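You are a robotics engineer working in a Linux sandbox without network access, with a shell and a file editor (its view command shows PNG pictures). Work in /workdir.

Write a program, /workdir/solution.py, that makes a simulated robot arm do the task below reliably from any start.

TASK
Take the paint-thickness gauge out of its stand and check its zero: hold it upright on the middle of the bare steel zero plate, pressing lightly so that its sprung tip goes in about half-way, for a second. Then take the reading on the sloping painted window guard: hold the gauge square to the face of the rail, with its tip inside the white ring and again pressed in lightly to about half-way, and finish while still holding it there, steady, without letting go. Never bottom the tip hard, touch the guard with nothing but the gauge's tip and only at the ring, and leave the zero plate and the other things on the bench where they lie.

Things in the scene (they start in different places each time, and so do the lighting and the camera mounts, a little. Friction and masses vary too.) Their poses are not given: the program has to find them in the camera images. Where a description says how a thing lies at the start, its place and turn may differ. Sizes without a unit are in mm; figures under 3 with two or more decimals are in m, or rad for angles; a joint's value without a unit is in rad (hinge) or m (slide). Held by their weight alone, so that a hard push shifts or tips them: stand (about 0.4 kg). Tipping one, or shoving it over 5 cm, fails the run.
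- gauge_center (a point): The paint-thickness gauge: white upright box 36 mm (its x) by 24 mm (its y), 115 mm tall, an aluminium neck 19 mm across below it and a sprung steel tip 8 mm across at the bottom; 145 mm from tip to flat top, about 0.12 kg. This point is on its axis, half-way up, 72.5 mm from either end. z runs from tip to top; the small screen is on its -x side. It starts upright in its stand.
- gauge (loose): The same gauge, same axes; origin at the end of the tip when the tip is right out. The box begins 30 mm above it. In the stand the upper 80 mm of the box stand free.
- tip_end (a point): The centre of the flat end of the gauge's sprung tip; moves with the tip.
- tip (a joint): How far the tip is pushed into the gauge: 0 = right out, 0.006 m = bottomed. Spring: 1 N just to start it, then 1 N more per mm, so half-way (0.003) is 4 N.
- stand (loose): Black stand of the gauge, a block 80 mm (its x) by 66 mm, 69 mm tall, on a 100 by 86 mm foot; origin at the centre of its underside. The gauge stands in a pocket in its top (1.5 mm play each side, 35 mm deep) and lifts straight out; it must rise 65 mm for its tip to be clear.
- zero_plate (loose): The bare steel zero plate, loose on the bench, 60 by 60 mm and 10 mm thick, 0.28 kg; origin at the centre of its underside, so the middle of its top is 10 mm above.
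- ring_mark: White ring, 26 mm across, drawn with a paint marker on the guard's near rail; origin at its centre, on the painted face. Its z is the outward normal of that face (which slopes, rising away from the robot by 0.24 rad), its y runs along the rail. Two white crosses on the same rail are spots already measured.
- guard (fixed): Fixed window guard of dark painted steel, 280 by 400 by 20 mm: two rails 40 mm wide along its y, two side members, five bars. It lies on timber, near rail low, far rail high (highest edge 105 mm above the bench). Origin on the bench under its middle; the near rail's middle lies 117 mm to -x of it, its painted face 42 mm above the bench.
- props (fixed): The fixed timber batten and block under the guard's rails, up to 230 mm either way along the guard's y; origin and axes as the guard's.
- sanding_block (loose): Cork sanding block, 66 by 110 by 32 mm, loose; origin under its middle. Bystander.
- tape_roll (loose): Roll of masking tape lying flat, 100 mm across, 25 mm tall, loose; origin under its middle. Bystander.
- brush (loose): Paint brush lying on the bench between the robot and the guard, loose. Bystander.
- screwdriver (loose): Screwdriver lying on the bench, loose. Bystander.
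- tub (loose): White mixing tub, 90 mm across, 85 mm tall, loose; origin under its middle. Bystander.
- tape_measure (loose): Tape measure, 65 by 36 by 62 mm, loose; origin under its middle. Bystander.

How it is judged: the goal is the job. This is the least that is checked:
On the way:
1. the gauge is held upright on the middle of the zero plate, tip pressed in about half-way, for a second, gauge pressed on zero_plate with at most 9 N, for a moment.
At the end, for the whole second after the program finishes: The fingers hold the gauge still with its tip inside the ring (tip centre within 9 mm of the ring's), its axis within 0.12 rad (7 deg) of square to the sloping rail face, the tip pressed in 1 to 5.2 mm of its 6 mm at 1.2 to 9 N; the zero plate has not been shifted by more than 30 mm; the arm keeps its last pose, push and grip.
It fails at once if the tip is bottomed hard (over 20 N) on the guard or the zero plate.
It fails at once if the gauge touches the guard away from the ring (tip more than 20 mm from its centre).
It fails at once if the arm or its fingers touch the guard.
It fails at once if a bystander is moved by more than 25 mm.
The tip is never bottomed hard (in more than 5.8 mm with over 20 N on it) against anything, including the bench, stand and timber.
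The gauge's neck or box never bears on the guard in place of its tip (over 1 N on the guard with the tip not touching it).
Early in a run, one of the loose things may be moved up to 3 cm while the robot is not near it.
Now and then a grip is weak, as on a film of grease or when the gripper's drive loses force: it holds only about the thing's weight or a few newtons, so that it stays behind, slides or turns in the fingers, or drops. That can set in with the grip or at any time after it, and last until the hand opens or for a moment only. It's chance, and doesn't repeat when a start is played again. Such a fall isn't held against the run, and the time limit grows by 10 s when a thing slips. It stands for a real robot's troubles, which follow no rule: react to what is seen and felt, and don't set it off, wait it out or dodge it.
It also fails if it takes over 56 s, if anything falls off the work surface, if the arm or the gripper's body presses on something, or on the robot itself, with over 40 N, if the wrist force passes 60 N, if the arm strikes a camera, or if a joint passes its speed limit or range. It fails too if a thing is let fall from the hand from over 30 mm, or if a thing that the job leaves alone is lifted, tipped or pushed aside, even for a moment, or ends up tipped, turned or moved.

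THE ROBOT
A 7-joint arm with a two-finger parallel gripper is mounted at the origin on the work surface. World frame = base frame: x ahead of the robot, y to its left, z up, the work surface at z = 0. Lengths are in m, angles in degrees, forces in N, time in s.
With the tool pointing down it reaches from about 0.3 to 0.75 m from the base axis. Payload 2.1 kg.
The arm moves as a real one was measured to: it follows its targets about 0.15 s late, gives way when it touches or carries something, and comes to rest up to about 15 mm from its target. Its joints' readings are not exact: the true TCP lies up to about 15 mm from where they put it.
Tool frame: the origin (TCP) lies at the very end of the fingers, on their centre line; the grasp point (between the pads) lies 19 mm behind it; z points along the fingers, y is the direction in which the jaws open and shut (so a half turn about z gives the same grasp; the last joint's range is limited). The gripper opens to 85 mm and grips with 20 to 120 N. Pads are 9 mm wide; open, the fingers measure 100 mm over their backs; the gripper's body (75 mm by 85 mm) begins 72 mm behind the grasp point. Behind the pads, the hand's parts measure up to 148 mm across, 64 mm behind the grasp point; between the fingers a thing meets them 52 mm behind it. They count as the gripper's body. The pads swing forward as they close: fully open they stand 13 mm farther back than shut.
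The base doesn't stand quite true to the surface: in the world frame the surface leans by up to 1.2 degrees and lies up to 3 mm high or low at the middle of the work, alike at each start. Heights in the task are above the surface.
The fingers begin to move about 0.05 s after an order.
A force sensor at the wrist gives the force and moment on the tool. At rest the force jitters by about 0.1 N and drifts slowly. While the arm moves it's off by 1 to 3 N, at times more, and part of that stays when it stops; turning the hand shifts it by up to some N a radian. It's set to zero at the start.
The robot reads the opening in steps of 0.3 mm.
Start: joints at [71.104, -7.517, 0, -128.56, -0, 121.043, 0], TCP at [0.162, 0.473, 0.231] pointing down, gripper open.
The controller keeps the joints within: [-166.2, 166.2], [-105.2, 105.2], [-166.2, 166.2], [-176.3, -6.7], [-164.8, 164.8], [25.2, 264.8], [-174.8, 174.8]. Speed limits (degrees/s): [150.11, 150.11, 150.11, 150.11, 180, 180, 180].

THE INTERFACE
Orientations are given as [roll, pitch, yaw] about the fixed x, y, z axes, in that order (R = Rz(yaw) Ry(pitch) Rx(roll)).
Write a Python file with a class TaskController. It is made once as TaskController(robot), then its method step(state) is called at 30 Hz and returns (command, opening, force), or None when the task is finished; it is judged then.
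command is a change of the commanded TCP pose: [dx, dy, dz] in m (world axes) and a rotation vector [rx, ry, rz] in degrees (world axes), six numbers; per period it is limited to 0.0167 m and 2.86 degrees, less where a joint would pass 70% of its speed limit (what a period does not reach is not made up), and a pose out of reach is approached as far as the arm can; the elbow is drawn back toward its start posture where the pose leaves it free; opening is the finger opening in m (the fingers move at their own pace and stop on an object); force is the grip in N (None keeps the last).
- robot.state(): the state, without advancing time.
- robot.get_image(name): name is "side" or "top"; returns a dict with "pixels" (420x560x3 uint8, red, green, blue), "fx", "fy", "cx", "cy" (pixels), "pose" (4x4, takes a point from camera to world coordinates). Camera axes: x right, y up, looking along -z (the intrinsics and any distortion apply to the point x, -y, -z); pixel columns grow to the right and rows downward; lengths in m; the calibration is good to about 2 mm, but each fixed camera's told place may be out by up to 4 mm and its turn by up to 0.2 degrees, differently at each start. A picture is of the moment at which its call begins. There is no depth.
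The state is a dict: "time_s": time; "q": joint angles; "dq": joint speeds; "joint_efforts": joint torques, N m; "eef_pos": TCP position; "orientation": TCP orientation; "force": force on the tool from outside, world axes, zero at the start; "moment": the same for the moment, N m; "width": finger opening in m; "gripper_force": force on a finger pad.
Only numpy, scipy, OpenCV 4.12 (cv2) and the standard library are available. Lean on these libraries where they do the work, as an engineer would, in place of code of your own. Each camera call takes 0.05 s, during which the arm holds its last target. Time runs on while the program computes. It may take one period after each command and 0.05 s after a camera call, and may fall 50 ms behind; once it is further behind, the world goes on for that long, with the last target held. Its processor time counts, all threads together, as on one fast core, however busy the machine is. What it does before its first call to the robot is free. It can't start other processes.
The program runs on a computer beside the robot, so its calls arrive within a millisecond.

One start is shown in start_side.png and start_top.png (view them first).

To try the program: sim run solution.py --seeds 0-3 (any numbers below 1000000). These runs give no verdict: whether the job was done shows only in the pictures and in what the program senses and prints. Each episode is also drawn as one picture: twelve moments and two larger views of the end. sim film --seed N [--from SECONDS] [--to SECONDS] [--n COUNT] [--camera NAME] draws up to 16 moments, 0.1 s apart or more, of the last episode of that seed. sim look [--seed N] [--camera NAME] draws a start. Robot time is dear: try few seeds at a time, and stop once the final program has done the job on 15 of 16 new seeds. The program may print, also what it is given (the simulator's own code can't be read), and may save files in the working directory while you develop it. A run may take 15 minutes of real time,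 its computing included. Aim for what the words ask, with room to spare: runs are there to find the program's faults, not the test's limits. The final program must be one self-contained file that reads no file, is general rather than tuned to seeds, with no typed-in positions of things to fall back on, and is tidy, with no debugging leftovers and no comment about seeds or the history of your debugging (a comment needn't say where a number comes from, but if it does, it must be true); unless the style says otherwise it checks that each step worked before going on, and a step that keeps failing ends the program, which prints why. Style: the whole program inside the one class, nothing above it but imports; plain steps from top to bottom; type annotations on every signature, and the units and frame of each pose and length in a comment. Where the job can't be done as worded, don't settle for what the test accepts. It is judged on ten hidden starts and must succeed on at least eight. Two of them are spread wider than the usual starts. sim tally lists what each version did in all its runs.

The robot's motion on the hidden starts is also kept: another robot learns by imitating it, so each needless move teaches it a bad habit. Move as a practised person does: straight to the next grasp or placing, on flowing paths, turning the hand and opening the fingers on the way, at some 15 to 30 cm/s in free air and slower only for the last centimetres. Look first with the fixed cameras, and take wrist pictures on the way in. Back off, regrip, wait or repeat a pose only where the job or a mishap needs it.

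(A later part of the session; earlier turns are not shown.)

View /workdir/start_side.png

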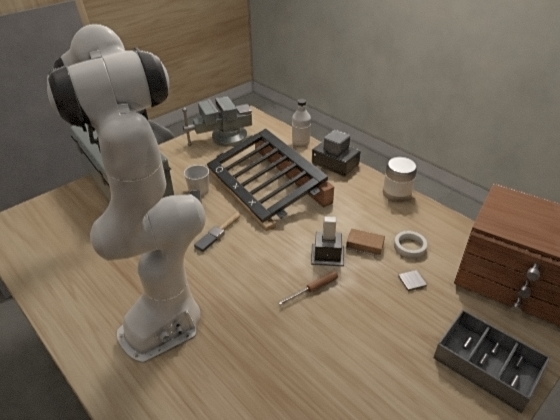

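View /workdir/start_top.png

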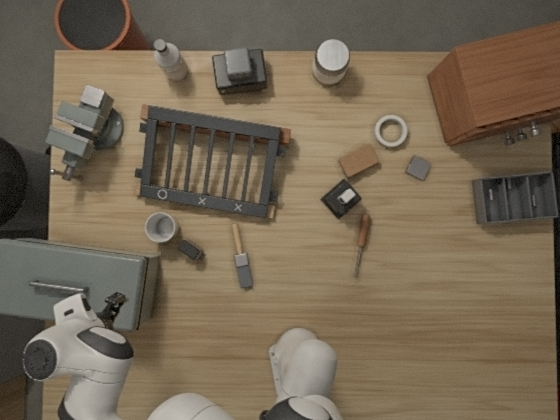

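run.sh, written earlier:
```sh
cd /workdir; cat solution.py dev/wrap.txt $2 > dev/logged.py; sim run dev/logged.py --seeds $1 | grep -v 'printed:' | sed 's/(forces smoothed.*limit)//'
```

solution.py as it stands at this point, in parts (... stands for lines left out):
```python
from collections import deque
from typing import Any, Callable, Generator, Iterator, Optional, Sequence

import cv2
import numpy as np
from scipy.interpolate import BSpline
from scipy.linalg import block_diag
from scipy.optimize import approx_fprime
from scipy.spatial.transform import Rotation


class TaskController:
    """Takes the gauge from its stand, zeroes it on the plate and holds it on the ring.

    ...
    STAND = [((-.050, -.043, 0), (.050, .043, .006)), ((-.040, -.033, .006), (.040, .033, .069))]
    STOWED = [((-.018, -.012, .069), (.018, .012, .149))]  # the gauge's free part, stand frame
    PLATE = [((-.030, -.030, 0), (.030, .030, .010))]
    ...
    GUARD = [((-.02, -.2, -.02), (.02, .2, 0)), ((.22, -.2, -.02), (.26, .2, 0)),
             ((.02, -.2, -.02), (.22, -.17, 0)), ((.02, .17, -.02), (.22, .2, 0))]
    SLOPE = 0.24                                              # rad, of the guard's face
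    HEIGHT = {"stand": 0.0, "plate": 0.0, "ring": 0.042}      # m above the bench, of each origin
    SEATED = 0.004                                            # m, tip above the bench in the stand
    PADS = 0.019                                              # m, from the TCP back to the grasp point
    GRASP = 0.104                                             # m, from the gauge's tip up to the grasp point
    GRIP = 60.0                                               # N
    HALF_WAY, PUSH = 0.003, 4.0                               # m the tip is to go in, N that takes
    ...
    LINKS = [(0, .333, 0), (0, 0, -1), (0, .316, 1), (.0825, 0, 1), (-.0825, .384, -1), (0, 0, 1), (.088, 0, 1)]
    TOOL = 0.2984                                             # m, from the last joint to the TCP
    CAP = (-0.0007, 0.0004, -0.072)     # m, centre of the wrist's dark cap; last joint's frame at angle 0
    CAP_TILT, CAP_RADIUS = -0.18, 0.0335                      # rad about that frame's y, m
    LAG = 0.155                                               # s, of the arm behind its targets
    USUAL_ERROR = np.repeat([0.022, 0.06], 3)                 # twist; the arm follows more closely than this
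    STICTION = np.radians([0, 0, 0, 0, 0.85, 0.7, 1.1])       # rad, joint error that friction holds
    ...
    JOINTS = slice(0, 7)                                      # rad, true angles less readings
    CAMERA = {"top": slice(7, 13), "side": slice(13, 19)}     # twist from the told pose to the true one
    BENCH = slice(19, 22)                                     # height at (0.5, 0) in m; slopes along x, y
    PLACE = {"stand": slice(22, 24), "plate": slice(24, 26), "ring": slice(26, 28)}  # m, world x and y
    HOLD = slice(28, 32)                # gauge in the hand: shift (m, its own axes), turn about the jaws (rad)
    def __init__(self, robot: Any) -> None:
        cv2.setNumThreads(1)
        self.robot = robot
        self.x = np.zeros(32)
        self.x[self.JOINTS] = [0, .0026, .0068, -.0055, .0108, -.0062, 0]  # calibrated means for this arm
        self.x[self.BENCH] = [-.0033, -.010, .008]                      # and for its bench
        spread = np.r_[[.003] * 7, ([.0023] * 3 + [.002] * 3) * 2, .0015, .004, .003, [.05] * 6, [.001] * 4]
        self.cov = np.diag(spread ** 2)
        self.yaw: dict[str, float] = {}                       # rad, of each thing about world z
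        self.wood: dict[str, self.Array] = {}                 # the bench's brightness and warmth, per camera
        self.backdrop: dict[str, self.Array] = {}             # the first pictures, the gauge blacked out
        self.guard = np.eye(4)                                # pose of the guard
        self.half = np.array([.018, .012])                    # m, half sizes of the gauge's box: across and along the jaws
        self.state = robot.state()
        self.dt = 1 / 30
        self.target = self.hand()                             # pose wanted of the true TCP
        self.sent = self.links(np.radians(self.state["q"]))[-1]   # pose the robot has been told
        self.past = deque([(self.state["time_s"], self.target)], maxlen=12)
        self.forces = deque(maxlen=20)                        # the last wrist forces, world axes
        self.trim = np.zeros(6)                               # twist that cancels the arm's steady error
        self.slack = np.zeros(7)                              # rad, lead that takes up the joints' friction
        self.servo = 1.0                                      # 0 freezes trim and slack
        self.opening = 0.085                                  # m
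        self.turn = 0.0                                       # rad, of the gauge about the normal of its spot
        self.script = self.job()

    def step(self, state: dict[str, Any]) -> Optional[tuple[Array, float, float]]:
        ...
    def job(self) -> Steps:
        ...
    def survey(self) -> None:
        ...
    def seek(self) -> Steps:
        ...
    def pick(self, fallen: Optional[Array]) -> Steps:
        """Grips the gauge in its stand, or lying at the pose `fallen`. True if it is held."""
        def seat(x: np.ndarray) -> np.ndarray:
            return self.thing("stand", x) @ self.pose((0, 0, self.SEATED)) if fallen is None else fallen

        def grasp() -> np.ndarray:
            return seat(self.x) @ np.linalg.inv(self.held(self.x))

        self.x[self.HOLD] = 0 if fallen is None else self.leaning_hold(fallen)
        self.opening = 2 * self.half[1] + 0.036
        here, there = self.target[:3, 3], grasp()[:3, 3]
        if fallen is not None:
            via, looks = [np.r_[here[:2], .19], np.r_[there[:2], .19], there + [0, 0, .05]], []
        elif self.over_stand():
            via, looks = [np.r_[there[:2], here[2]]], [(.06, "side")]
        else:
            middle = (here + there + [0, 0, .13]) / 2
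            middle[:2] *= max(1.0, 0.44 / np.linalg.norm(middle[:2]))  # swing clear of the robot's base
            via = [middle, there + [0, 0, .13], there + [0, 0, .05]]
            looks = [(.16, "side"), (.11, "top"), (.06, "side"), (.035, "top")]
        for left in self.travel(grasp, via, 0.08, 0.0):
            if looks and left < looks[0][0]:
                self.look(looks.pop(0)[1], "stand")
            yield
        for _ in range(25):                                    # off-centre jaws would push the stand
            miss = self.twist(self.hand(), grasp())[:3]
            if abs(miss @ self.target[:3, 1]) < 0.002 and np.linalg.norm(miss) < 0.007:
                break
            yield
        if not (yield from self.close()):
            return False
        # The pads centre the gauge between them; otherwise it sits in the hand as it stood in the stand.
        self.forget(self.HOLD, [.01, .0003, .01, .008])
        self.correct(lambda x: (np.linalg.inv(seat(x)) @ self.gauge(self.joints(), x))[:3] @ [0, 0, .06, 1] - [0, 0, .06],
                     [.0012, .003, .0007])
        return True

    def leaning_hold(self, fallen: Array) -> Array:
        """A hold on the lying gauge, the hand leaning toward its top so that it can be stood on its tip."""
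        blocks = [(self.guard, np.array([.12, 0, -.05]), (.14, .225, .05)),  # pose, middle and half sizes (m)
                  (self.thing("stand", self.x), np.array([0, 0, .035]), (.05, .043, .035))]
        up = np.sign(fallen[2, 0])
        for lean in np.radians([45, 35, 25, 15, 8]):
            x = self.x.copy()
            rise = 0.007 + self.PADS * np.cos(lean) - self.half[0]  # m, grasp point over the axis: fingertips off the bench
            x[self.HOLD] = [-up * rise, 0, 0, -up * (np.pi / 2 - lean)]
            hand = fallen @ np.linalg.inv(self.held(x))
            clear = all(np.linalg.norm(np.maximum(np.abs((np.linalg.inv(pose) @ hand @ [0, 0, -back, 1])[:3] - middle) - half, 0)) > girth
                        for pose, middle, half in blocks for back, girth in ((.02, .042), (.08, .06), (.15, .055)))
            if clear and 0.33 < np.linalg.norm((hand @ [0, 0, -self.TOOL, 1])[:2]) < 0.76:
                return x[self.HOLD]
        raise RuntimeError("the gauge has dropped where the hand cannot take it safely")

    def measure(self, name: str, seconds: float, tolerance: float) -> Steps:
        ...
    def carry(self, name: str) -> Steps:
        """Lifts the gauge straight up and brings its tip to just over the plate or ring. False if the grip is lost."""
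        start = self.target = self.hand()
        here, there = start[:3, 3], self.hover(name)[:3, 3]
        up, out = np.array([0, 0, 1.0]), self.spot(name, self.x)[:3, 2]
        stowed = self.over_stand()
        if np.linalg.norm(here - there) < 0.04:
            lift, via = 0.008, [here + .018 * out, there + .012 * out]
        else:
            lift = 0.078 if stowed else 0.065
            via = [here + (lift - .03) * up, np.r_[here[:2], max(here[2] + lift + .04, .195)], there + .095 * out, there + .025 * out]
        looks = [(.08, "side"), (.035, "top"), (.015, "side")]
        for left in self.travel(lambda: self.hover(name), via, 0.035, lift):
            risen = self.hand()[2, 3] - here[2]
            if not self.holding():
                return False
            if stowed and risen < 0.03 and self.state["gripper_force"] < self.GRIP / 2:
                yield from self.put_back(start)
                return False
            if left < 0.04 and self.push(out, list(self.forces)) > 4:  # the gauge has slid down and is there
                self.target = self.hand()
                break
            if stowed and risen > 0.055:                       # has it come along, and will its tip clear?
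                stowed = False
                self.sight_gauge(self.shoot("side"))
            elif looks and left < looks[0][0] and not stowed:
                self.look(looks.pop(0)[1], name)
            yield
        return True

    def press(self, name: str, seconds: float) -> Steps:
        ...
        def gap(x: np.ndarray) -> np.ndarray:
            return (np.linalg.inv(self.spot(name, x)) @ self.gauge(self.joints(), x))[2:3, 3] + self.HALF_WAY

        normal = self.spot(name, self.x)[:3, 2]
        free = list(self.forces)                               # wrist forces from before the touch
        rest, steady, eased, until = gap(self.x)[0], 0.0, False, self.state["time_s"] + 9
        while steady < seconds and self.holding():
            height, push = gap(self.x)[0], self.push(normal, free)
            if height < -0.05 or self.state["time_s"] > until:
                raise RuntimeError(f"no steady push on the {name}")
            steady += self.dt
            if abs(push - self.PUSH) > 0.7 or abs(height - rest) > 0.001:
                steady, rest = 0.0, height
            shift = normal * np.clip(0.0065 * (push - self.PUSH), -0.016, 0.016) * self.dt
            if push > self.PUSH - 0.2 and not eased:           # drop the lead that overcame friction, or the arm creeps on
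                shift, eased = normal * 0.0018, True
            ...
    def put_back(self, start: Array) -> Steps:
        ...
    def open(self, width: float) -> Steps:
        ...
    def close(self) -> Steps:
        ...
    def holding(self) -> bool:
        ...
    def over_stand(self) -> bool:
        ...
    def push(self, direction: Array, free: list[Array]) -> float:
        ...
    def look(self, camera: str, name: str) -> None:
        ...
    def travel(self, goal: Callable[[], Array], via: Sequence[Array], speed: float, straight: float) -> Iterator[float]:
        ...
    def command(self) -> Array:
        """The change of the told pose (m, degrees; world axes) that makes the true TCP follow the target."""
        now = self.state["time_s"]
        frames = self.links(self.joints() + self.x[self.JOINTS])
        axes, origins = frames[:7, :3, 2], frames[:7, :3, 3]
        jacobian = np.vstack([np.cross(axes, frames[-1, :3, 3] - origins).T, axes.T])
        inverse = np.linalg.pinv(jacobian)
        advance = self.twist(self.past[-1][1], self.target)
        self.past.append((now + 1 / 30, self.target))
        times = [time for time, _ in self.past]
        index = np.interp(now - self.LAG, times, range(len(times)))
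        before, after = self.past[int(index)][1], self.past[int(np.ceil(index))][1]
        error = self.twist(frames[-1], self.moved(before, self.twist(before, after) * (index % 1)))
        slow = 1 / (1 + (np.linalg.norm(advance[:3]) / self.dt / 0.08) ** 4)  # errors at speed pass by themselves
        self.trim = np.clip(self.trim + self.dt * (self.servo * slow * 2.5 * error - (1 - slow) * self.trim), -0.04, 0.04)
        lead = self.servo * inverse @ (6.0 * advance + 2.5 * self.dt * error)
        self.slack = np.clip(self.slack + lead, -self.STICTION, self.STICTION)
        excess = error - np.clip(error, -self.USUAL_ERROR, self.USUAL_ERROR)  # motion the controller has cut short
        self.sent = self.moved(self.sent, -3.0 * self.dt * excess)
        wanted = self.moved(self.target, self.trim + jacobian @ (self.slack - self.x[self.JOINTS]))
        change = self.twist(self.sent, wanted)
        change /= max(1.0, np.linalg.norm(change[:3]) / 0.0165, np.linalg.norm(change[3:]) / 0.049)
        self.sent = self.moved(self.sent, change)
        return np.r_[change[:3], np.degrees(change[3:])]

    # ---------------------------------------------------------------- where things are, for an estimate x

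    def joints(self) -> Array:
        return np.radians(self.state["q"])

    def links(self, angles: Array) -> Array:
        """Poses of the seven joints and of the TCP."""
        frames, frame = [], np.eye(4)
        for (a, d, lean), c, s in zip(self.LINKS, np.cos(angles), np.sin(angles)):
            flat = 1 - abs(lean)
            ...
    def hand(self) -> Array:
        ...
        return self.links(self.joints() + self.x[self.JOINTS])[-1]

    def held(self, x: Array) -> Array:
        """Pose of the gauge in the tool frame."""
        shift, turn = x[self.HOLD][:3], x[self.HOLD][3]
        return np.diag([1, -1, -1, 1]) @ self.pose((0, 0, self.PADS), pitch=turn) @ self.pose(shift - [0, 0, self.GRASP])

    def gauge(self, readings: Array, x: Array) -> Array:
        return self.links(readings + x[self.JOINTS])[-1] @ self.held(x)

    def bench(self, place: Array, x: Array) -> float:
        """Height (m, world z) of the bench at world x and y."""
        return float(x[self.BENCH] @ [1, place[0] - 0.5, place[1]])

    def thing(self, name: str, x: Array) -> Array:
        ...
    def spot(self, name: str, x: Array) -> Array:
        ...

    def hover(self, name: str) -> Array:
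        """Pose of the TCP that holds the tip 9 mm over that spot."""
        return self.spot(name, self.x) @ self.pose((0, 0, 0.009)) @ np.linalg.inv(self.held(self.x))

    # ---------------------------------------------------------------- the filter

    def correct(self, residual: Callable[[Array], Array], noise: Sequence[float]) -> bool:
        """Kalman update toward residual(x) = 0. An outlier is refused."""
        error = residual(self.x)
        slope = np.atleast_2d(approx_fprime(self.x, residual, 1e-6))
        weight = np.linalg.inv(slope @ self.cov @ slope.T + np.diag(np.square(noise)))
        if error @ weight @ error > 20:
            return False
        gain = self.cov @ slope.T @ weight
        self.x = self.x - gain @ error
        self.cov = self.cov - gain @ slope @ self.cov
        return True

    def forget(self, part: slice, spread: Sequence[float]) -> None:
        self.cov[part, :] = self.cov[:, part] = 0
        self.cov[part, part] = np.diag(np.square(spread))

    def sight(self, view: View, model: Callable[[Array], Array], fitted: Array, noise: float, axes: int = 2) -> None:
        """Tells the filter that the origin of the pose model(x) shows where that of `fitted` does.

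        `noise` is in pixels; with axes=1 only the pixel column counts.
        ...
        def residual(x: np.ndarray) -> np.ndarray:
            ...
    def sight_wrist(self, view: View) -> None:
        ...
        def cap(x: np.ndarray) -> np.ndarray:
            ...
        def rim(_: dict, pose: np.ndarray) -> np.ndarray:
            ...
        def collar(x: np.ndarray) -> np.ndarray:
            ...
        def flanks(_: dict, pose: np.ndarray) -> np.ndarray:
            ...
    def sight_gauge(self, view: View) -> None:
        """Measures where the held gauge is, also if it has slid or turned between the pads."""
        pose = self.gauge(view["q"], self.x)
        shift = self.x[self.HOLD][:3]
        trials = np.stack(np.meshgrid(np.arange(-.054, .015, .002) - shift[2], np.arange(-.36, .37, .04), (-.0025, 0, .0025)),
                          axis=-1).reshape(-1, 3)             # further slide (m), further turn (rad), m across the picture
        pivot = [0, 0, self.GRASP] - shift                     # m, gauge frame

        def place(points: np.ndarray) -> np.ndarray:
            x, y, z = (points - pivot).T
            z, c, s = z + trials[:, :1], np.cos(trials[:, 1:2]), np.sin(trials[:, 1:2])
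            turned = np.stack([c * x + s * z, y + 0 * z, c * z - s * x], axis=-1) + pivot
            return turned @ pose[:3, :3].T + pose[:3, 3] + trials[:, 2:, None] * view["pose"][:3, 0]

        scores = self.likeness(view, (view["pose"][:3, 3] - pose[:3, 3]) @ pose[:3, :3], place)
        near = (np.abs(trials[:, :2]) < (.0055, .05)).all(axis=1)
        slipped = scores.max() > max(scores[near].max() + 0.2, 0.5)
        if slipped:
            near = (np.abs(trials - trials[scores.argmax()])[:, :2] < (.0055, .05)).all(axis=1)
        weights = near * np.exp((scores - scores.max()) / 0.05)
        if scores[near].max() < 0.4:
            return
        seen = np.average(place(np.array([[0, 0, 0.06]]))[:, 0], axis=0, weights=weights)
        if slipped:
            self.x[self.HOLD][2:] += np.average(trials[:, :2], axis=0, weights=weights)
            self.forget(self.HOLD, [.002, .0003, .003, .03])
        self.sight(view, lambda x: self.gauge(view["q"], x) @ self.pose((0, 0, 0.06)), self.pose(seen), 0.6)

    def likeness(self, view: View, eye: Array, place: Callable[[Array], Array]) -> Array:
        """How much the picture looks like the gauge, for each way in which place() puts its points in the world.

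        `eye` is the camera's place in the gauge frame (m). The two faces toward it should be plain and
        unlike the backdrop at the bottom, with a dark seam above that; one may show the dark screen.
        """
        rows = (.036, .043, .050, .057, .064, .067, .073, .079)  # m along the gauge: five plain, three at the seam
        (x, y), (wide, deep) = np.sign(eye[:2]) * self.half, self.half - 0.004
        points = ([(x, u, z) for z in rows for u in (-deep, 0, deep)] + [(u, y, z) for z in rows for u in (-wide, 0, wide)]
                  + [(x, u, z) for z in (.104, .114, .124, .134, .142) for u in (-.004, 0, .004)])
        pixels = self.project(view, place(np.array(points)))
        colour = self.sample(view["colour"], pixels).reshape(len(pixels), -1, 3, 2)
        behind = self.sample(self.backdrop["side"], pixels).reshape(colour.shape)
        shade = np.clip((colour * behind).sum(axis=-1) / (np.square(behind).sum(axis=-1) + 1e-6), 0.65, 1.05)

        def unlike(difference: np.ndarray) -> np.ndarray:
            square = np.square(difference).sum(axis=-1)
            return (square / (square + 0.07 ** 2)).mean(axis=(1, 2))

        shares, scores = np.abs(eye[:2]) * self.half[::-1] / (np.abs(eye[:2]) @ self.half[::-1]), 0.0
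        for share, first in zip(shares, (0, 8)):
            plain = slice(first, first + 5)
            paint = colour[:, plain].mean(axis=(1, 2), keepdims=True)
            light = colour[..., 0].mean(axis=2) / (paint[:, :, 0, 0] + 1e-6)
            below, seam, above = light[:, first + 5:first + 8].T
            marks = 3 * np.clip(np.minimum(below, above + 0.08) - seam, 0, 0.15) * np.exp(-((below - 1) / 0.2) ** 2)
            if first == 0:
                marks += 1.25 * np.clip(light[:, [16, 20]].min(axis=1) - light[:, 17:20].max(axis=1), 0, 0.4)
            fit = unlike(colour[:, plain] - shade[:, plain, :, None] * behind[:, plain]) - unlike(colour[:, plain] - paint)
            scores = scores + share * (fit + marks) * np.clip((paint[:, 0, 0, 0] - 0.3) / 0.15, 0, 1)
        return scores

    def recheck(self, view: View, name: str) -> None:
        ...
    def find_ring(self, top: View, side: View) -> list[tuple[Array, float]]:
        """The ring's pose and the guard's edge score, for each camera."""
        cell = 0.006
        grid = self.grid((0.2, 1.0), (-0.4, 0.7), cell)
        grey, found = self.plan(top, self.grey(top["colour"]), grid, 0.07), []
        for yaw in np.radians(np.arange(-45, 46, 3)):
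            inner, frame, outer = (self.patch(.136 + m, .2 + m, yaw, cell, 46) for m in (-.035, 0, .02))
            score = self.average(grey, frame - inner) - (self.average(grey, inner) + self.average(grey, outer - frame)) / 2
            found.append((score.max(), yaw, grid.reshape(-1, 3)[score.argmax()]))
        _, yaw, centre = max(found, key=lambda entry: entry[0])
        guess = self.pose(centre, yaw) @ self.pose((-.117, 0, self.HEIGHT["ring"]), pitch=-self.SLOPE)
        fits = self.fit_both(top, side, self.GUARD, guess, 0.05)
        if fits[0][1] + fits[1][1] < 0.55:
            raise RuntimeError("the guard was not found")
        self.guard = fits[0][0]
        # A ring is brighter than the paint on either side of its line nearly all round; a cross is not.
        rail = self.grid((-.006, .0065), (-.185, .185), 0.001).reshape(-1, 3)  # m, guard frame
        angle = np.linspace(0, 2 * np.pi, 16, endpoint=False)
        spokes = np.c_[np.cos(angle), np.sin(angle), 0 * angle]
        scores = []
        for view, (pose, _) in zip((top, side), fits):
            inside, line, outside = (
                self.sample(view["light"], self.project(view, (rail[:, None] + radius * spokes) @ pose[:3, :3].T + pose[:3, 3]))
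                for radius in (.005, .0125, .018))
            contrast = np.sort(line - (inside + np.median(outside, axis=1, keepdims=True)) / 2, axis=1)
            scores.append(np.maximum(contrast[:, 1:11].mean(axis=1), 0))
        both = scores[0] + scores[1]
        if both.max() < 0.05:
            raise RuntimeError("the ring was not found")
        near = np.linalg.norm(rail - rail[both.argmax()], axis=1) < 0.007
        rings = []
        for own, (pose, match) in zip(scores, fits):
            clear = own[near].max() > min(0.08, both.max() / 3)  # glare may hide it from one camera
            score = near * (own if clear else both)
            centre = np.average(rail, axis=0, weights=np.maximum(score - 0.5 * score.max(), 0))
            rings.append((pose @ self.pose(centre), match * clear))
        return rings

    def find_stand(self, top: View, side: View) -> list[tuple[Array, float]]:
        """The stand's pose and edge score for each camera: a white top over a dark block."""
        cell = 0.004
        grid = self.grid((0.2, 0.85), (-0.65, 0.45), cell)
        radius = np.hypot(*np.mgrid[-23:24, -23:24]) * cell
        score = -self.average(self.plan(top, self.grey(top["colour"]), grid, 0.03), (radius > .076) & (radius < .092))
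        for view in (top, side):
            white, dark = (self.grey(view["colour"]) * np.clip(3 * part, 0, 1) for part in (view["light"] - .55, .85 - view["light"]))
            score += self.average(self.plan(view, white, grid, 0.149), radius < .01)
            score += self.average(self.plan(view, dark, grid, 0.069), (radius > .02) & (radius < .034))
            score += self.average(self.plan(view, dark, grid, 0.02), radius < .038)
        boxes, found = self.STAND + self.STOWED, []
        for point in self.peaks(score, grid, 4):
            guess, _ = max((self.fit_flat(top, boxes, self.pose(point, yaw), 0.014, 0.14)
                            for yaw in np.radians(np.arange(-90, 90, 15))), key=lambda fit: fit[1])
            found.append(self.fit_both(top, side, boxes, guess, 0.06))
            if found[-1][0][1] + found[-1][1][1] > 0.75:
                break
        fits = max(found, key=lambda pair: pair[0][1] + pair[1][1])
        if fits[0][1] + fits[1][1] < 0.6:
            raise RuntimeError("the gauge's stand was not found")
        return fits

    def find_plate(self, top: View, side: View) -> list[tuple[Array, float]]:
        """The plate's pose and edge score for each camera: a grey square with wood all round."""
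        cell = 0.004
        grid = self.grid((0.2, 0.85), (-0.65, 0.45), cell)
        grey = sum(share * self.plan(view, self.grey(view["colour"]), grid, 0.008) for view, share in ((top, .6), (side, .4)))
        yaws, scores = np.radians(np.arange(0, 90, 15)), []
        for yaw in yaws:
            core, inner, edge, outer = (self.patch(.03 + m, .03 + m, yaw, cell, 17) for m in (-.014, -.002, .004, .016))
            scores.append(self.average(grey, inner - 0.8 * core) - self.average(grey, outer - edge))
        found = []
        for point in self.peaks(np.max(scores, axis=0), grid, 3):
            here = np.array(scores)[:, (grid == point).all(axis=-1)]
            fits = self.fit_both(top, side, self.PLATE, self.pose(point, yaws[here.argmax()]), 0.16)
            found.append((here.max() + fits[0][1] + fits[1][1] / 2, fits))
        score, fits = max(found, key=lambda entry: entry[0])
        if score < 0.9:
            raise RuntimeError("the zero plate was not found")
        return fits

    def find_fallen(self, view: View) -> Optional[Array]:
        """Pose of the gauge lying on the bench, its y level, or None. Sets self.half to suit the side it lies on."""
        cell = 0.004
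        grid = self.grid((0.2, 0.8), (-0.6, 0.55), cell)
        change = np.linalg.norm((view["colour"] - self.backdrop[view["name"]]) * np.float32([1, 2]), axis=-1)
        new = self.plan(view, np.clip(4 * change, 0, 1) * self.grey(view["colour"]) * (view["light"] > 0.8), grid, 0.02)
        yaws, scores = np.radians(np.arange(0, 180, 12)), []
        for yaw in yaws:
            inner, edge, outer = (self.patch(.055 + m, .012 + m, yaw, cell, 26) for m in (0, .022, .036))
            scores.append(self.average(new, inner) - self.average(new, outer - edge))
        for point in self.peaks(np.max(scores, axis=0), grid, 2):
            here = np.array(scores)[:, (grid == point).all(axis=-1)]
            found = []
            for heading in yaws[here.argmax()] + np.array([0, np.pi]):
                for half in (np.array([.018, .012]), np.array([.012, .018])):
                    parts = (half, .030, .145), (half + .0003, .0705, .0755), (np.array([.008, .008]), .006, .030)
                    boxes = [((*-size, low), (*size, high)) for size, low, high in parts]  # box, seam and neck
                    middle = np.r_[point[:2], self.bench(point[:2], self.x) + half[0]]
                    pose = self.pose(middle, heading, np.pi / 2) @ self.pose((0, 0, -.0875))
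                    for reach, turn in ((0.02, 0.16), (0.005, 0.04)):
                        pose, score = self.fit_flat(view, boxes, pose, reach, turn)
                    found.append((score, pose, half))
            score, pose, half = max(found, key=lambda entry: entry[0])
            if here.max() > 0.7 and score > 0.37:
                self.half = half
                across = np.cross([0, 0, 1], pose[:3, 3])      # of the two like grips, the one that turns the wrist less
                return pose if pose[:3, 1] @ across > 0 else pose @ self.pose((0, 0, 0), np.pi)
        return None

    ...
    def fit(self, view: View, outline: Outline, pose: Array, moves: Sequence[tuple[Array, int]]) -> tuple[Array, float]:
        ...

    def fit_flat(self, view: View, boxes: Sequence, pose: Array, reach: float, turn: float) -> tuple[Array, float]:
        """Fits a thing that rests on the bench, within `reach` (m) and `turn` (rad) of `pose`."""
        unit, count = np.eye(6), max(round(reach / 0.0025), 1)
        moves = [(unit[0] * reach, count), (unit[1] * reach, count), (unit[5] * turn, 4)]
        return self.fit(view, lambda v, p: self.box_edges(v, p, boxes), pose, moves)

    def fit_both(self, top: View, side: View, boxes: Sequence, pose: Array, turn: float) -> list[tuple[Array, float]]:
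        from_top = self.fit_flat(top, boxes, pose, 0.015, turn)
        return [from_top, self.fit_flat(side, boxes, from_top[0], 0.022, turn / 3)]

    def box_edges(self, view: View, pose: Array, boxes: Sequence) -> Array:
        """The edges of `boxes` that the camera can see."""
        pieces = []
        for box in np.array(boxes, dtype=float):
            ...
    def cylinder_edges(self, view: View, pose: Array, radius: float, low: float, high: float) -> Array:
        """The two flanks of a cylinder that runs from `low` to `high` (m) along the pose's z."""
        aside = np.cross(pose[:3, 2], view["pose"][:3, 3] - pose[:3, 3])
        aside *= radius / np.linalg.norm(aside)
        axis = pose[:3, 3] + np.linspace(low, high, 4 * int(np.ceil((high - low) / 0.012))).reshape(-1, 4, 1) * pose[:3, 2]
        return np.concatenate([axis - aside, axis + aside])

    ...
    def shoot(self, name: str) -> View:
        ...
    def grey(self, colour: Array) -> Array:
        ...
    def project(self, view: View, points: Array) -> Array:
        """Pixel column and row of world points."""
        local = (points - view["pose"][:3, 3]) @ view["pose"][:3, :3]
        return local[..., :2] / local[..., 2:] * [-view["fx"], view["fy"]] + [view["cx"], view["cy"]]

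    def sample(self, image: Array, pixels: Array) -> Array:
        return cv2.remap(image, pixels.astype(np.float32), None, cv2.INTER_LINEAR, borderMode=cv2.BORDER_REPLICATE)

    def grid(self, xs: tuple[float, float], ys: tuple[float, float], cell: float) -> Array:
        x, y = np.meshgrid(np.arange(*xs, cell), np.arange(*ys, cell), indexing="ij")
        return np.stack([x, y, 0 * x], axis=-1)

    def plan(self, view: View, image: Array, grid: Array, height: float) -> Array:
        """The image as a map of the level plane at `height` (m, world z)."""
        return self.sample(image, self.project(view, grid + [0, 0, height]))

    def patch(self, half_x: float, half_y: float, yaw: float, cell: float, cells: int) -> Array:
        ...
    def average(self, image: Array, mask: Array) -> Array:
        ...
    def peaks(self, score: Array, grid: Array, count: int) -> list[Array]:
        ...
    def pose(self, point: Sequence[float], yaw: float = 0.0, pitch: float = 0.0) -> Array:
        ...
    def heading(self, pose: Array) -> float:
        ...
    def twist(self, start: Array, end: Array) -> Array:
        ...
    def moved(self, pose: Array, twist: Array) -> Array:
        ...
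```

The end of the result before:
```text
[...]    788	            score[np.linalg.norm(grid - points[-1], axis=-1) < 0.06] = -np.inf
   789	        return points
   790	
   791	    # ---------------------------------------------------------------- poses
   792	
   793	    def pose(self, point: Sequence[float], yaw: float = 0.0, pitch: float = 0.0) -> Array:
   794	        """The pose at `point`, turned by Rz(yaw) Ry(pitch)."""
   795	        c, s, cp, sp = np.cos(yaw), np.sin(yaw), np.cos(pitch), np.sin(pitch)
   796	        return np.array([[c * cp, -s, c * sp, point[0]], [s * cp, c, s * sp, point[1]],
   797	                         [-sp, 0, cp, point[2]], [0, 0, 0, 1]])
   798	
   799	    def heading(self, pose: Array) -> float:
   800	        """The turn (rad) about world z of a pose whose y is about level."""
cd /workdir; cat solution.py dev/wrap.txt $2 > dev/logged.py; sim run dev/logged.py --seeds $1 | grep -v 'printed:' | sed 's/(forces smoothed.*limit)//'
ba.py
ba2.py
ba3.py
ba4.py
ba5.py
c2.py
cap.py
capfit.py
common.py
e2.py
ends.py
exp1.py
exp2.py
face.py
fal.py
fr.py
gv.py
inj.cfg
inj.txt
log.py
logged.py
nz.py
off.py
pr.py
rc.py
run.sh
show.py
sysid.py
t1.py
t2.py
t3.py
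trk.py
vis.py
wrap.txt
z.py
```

```bash
cd /workdir && sed -n 799,830p solution.py; awk 'length>120{print FNR": "length}' solution.py; cat dev/wrap.txt; cat dev/inj.txt; cat dev/ends.py dev/pr.py
```

```text
    def heading(self, pose: Array) -> float:
        """The turn (rad) about world z of a pose whose y is about level."""
        return float(np.arctan2(-pose[0, 1], pose[1, 1]))

    def twist(self, start: Array, end: Array) -> Array:
        return np.r_[end[:3, 3] - start[:3, 3], Rotation.from_matrix(end[:3, :3] @ start[:3, :3].T).as_rotvec()]

    def moved(self, pose: Array, twist: Array) -> Array:
        result = np.eye(4)
        result[:3, :3] = cv2.Rodrigues(twist[3:])[0] @ pose[:3, :3]
        result[:3, 3] = pose[:3, 3] + twist[:3]
        return result
72: 123
177: 122
188: 124
191: 138
231: 134
270: 123
374: 122
407: 121
492: 126
493: 123
524: 123
544: 123
568: 123
583: 128
606: 134
626: 126
666: 121
736: 123

import pickle, os, time
Base=TaskController
class TaskController(Base):
    def __init__(s,robot):
        s.log=[];s.views=[];s.ev=[];s.phase='';s.after=0
        Base.__init__(s,robot)
    def shoot(s,n):
        v=Base.shoot(s,n); s.views.append(dict({k:a for k,a in v.items() if k not in('colour','light')},t=s.state['time_s'],x=s.x.copy(),phase=s.phase,state=s.state)); return v
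    def fit(s,view,o,p,m):
        r=Base.fit(s,view,o,p,m)
        if s.state['time_s']>.5: s.ev.append((s.state['time_s'],'fit',view['name'],getattr(o,'__qualname__','').split('.<locals>')[0].split('.')[-1]+'.'+o.__name__,round(r[1],2),np.round((r[0]-p)[:3,3]@view['pose'][:3,:2]*1e3,1),np.round(np.degrees(np.linalg.norm(s.twist(p,r[0])[3:])),1)))
        return r
    def correct(s,res,n):
        e=res(s.x); ok=Base.correct(s,res,n)
        if not ok or n[0]<.1: s.ev.append((s.state['time_s'],'correct',ok,np.round(e*(1e3 if n[0]<.1 else 1),1)))
        return ok
    def sight_gauge(s,v):
        h=s.x[s.HOLD].copy();Base.sight_gauge(s,v);d=s.x[s.HOLD]-h
        s.ev.append((s.state['time_s'],'gauge',np.round(s.x[s.HOLD]*[1e3,1e3,1e3,57.3],1),round(float(s.best),2)))
        if abs(d[2])>.004 or abs(d[3])>.04: print('  SLIP SEEN %.1f'%s.state['time_s'],np.round(d*[1e3,1e3,1e3,57.3],1),round(float(s.best),2))
    def recheck(s,v,n):
        p=s.x[s.PLACE[n]].copy();Base.recheck(s,v,n);d=s.x[s.PLACE[n]]-p
        if np.linalg.norm(d)>1e-9: print('  MOVED',n,'%.1f'%s.state['time_s'],np.round(d*1e3,1))
    def likeness(s,*a):
        r=Base.likeness(s,*a);s.best=r.max();return r
    def step(s,st):
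        if s.opening==0 and st['gripper_force']<30 and s.log[-1]['gripper_force']>=30: print('  WEAK %.1f'%st['time_s'],s.phase,st['gripper_force'])
        g=s.script
        r=Base.step(s,st); names=[]
        while g is not None and getattr(g,'gi_frame',None) is not None:
            names.append(g.gi_code.co_name+(':'+g.gi_frame.f_locals['name'] if 'name' in g.gi_frame.f_locals else '')); g=g.gi_yieldfrom
        ph='/'.join(names[1:])
        if ph!=s.phase: s.ev.append((st['time_s'],'PHASE',ph))
        s.phase=ph
        s.log.append(dict(st,target=s.target,sent=s.sent,x=s.x.copy(),phase=ph,slack=s.slack,trim=s.trim,opening=s.opening))
        if r is None and s.after<42:
            s.after+=1;s.log[-1]['phase']='after/press:ring';return np.zeros(6),s.opening,s.GRIP
        if r is None:
            s.phase='end'
            for n in('top','side','side'): s.shoot(n)
            k=len([f for f in os.listdir('data') if f[:3]=='run'])
            pickle.dump(dict(log=s.log,views=s.views,ev=s.ev,yaw=s.yaw,wood=s.wood),open(f'data/run{k}.pkl','wb'))
            M=np.linalg.inv(s.thing('ring',s.x))@s.gauge(s.joints(),s.x)
            print('run',k,'t %.1f'%st['time_s'],'tip-ring mm',np.round(M[:3,3]*1e3,1),'tilt %.1f'%np.degrees(np.arccos(M[2,2])),'hold',np.round(s.x[s.HOLD]*1e3,1),[float(e[3][0]) for e in s.ev if e[1]=='correct' and len(e[3])==1],[e[3] for e in s.ev if e[1]=='correct' and len(e[3])==3],'rej',sum(e[1]=='correct' and not e[2] for e in s.ev),' '.join(e[2].split('/')[-1][:5]+'%.1f'%e[0] for e in s.ev if e[1]=='PHASE' and e[2]))
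        return r

Logged=TaskController
class TaskController(Logged):
    t0=None;n=0;cfg=eval(open('dev/inj.cfg').read())
    def step(s,st):
        PH,DELAY,TICKS,W,SPOOF,G=s.cfg
        if s.t0 is None and PH in s.phase: s.t0=st['time_s']+DELAY
        on=s.t0 is not None and st['time_s']>s.t0
        if on and s.n<SPOOF and s.opening==0: st=dict(st,gripper_force=G)
        if on and s.opening>0: s.n=999
        r=Logged.step(s,st)
        if on:
            s.n+=1
            if r and s.n<=TICKS: r=(r[0],W,r[2])
        return r
from off import *
c=TaskController(Fake(load(0)));T=[]
for k in sys.argv[1:]:
    d=pickle.load(open(f'data/run{k}.pkl','rb'));c.yaw=d['yaw'];v=d['views'][-1];x=v['x']
    pl=[w for w in d['views'] if w['phase'].endswith('press:plate')]
    for im,p in ((d['views'][1]['pixels'].astype(float),c.thing('ring',x)),((v['pixels'].astype(float)+d['views'][-2]['pixels'])/2,c.thing('ring',x)),(pl[-1]['pixels'].astype(float) if pl else 0*v['pixels'],c.thing('plate',x)@c.pose((0,0,.01)))):
        u=c.project(v,p[:3,3]);Z=7
        a=cv2.resize(cv2.getRectSubPix(im[:,:,::-1].astype(np.float32),(31,37),(float(u[0]),float(u[1]-5))),None,fx=Z,fy=Z,interpolation=cv2.INTER_CUBIC)
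        a=np.clip(a/np.percentile(a,99)*240,0,255).astype(np.uint8);cv2.circle(a,(int(15.5*Z),int(23.5*Z)),2,(0,0,255),-1);cv2.putText(a,k,(2,14),0,.5,(0,255,255));T.append(a)
while len(T)%9:T.append(0*a)
cv2.imwrite('pics/z.png',np.vstack([np.hstack(T[i:i+9]) for i in range(0,len(T),9)]))
from off import *
c=TaskController(Fake(load(0)))
for k in sys.argv[1:]:
    d=pickle.load(open(f'data/run{k}.pkl','rb'));c.yaw=d['yaw']
    for n in('plate','ring'):
        L=[l for l in d['log'] if l['phase'].endswith('press:'+n)]
        if not L: continue
        N=c.thing(n,L[0]['x'])[:3,2];F=np.array([l['force']@N for l in L]);h=np.array([l['eef_pos']@N for l in L])*1e3
        F-=np.median(F[2:12]);i=np.argmax(np.convolve(F,[.5,.5],'same')>1.0);h=h[i]-h
        print(k,n,'%.1fs'%(len(L)/30),'F',' '.join('%.1f'%F[j:j+6].mean() for j in range(i,len(F),6)),'| depth %.1f'%h[-1])
```

```bash
cd /workdir && cp solution.py dev/pre_tidy.py && cat > dev/tidy.py <<'EOF'
s=open('solution.py').read()
def r(a,b):
    global s
    assert s.count(a)==1,(a,s.count(a)); s=s.replace(a,b)
r("from scipy.linalg import block_diag\n","")
r("self.wood: dict[str, self.Array] = {}                 #","self.wood: dict[str, np.ndarray] = {}                 #")
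r("self.backdrop: dict[str, self.Array] = {}             #","self.backdrop: dict[str, np.ndarray] = {}             #")
r("# m, half sizes of the gauge's box: across and along the jaws","# m, the gauge box's half sizes across and along the jaws")
r("""        self.correct(lambda x: (np.linalg.inv(seat(x)) @ self.gauge(self.joints(), x))[:3] @ [0, 0, .06, 1] - [0, 0, .06],
                     [.0012, .003, .0007])
""","""        point = np.array([0, 0, .06, 1])                       # m, gauge frame
        self.correct(lambda x: (np.linalg.inv(seat(x)) @ self.gauge(self.joints(), x) @ point - point)[:3],
                     [.0012, .003, .0007])
""")
r("""        up = np.sign(fallen[2, 0])
""","""        girths = ((.02, .042), (.08, .06), (.15, .055))        # m back from the TCP, m of room needed there
        up = np.sign(fallen[2, 0])
""")
r("""            rise = 0.007 + self.PADS * np.cos(lean) - self.half[0]  # m, grasp point over the axis: fingertips off the bench
""","""            rise = 0.007 + self.PADS * np.cos(lean) - self.half[0]  # m over the axis: fingertips off the bench
""")
r("""            clear = all(np.linalg.norm(np.maximum(np.abs((np.linalg.inv(pose) @ hand @ [0, 0, -back, 1])[:3] - middle) - half, 0)) > girth
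                        for pose, middle, half in blocks for back, girth in ((.02, .042), (.08, .06), (.15, .055)))
""","""            gaps = [(np.abs((np.linalg.inv(pose) @ hand @ [0, 0, -back, 1])[:3] - middle) - half, girth)
                    for pose, middle, half in blocks for back, girth in girths]
            clear = all(np.linalg.norm(np.maximum(gap, 0)) > girth for gap, girth in gaps)
""")
r("""            via = [here + (lift - .03) * up, np.r_[here[:2], max(here[2] + lift + .04, .195)], there + .095 * out, there + .025 * out]
""","""            via = [here + (lift - .03) * up, np.r_[here[:2], max(here[2] + lift + .04, .195)],
                   there + .095 * out, there + .025 * out]
""")
r("""            if push > self.PUSH - 0.2 and not eased:           # drop the lead that overcame friction, or the arm creeps on
""","""            if push > self.PUSH - 0.2 and not eased:           # drop the lead over friction, or the arm creeps on
""")
r("""        self.trim = np.clip(self.trim + self.dt * (self.servo * slow * 2.5 * error - (1 - slow) * self.trim), -0.04, 0.04)
""","""        rate = self.servo * slow * 2.5 * error - (1 - slow) * self.trim
        self.trim = np.clip(self.trim + self.dt * rate, -0.04, 0.04)
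""")
r("""        return np.diag([1, -1, -1, 1]) @ self.pose((0, 0, self.PADS), pitch=turn) @ self.pose(shift - [0, 0, self.GRASP])
""","""        pads = np.diag([1, -1, -1, 1]) @ self.pose((0, 0, self.PADS), pitch=turn)
        return pads @ self.pose(shift - [0, 0, self.GRASP])
""")
r("""        trials = np.stack(np.meshgrid(np.arange(-.054, .015, .002) - shift[2], np.arange(-.36, .37, .04), (-.0025, 0, .0025)),
                          axis=-1).reshape(-1, 3)             # further slide (m), further turn (rad), m across the picture
""","""        slides, turns = np.arange(-.054, .015, .002) - shift[2], np.arange(-.36, .37, .04)  # m, rad; from the estimate
        asides = (-.0025, 0, .0025)                            # m, across the picture
        trials = np.stack(np.meshgrid(slides, turns, asides), axis=-1).reshape(-1, 3)
""")
r("""        points = ([(x, u, z) for z in rows for u in (-deep, 0, deep)] + [(u, y, z) for z in rows for u in (-wide, 0, wide)]
""","""        points = ([(x, u, z) for z in rows for u in (-deep, 0, deep)]
                  + [(u, y, z) for z in rows for u in (-wide, 0, wide)]
""")
r("""            fit = unlike(colour[:, plain] - shade[:, plain, :, None] * behind[:, plain]) - unlike(colour[:, plain] - paint)
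""","""            shaded = shade[:, plain, :, None] * behind[:, plain]
            fit = unlike(colour[:, plain] - shaded) - unlike(colour[:, plain] - paint)
""")
r("""            score = self.average(grey, frame - inner) - (self.average(grey, inner) + self.average(grey, outer - frame)) / 2
""","""            around = (self.average(grey, inner) + self.average(grey, outer - frame)) / 2
            score = self.average(grey, frame - inner) - around
""")
r("""            inside, line, outside = (
                self.sample(view["light"], self.project(view, (rail[:, None] + radius * spokes) @ pose[:3, :3].T + pose[:3, 3]))
                for radius in (.005, .0125, .018))
""","""            circles = ((rail[:, None] + r * spokes) @ pose[:3, :3].T + pose[:3, 3] for r in (.005, .0125, .018))
            inside, line, outside = (self.sample(view["light"], self.project(view, circle)) for circle in circles)
""")
r("""            white, dark = (self.grey(view["colour"]) * np.clip(3 * part, 0, 1) for part in (view["light"] - .55, .85 - view["light"]))
""","""            grey, light = self.grey(view["colour"]), view["light"]
            white, dark = grey * np.clip(3 * (light - .55), 0, 1), grey * np.clip(3 * (.85 - light), 0, 1)
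""")
r("""        grey = sum(share * self.plan(view, self.grey(view["colour"]), grid, 0.008) for view, share in ((top, .6), (side, .4)))
""","""        grey = sum(share * self.plan(view, self.grey(view["colour"]), grid, 0.008)
                   for view, share in ((top, .6), (side, .4)))
""")
r("# of the two like grips, the one that turns the wrist less","# of two like grips, the one that turns the wrist less")
r("""        axis = pose[:3, 3] + np.linspace(low, high, 4 * int(np.ceil((high - low) / 0.012))).reshape(-1, 4, 1) * pose[:3, 2]
""","""        count = 4 * int(np.ceil((high - low) / 0.012))
        axis = pose[:3, 3] + np.linspace(low, high, count).reshape(-1, 4, 1) * pose[:3, 2]
""")
r("""noise: Sequence[float]) -> bool:
        \"\"\"Kalman update toward residual(x) = 0. An outlier is refused.\"\"\"""","""noise: Sequence[float]) -> None:
        \"\"\"Kalman update toward residual(x) = 0. An outlier is refused.\"\"\"""")
r("""        if error @ weight @ error > 20:
            return False
        gain = self.cov @ slope.T @ weight
        self.x = self.x - gain @ error
        self.cov = self.cov - gain @ slope @ self.cov
        return True
""","""        if error @ weight @ error < 20:
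            gain = self.cov @ slope.T @ weight
            self.x = self.x - gain @ error
            self.cov = self.cov - gain @ slope @ self.cov
""")
r("""        self.x[self.JOINTS] = [0, .0026, .0068, -.0055, .0108, -.0062, 0]  # calibrated means for this arm
        self.x[self.BENCH] = [-.0033, -.010, .008]                      # and for its bench
""","""        self.x[self.JOINTS] = [0, .0026, .0068, -.0055, .0108, -.0062, 0]  # calibrated means for this arm
        self.x[self.BENCH] = [-.0033, -.010, .008]                         # and for its bench
""")
r("""    def joints(self) -> Array:
""","""    def joints(self) -> Array:
        \"\"\"The joint readings (rad).\"\"\"
""")
r("""    def gauge(self, readings: Array, x: Array) -> Array:
""","""    def gauge(self, readings: Array, x: Array) -> Array:
        \"\"\"Pose of the held gauge at the joint readings `readings` (rad).\"\"\"
""")
r("""    def forget(self, part: slice, spread: Sequence[float]) -> None:
""","""    def forget(self, part: slice, spread: Sequence[float]) -> None:
        \"\"\"Makes a part of the estimate uncertain again, by `spread` (in that part's units).\"\"\"
""")
r("""turn: float) -> list[tuple[Array, float]]:
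        from_top""","""turn: float) -> list[tuple[Array, float]]:
        \"\"\"Fits from the top, within `turn` (rad) of `pose`, and from there from the side.\"\"\"
        from_top""")
r("""cell: float) -> Array:
        x, y = np.meshgrid""","""cell: float) -> Array:
        \"\"\"A map's points at z = 0: from and to along x and y, `cell` apart (m).\"\"\"
        x, y = np.meshgrid""")
r("""    def twist(self, start: Array, end: Array) -> Array:
""","""    def twist(self, start: Array, end: Array) -> Array:
        \"\"\"The twist that takes the pose `start` to the pose `end`.\"\"\"
""")
r("""    def moved(self, pose: Array, twist: Array) -> Array:
""","""    def moved(self, pose: Array, twist: Array) -> Array:
        \"\"\"The pose after the twist.\"\"\"
""")
open('solution.py','w').write(s)
w=open('dev/wrap.txt').read()
w=w.replace("e=res(s.x); ok=Base.correct(s,res,n)","e=res(s.x); x0=s.x; Base.correct(s,res,n); ok=s.x is not x0")
open('dev/wrap.txt','w').write(w)
EOF
python3 dev/tidy.py && awk 'length>120{print FNR": "length}' solution.py; python3 -c "import solution"; python3 -m pyflakes solution.py 2>&1|head; bash dev/run.sh 100-103 | grep -v drawn
```

```text
seed 100: stopped at 9.16 s: the arm or the gripper's body pressed on something with over 40 N (gripper body/arm wrist3 on gauge_c0) (9.16 s, 0.33 s of it while the program computed)
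  peaks : {'wrist_N': 28.95, 'joint_speed': 0.26}
      WEAK 6.0 measure:plate/carry:plate 19.538895785808563
seed 101: ran (18.24 s, 0.34 s of it while the program computed)
  peaks : {'wrist_N': 4.73, 'joint_speed': 0.33}
    run 37 t 16.8 tip-ring mm [ 3.3  0.1 -4.1] tilt 0.5 hold [-2.2 -0.   2.4  0.2] [-0.3, -1.2] [array([ 2.5,  0.3, -0.2])] rej 0 pick0.5 close4.4 carry4.9 press7.8 carry10.1 press13.3
seed 102: ran (18.95 s, 0.35 s of it while the program computed)
  peaks : {'wrist_N': 6.86, 'joint_speed': 0.27}
    run 36 t 17.5 tip-ring mm [ 2.8  0.6 -2.6] tilt 0.2 hold [-0.2  0.1  0.7  0.1] [1.0, 1.2] [array([ 1.8, -0.1,  0.2])] rej 0 pick0.5 close4.6 carry5.0 press7.6 carry10.9 press14.2
seed 103: ran (20.25 s, 0.33 s of it while the program computed)
  peaks : {'wrist_N': 4.36, 'joint_speed': 0.4}
      WEAK 6.1 measure:plate/carry:plate 19.40819352865219
    run 38 t 18.8 tip-ring mm [ 1.1 -0.3 -3. ] tilt 0.2 hold [-1.2  0.1  0.2  0.1] [-0.5, 0.0] [array([ 1.7, -1. , -1.3]), array([ 2. , -0. ,  1.7])] rej 0 pick0.5 close5.4 carry5.9 put_b6.1 open6.5 pick6.7 close7.2 carry7.6 press10.6 carry12.9 press15.5
4 run
```

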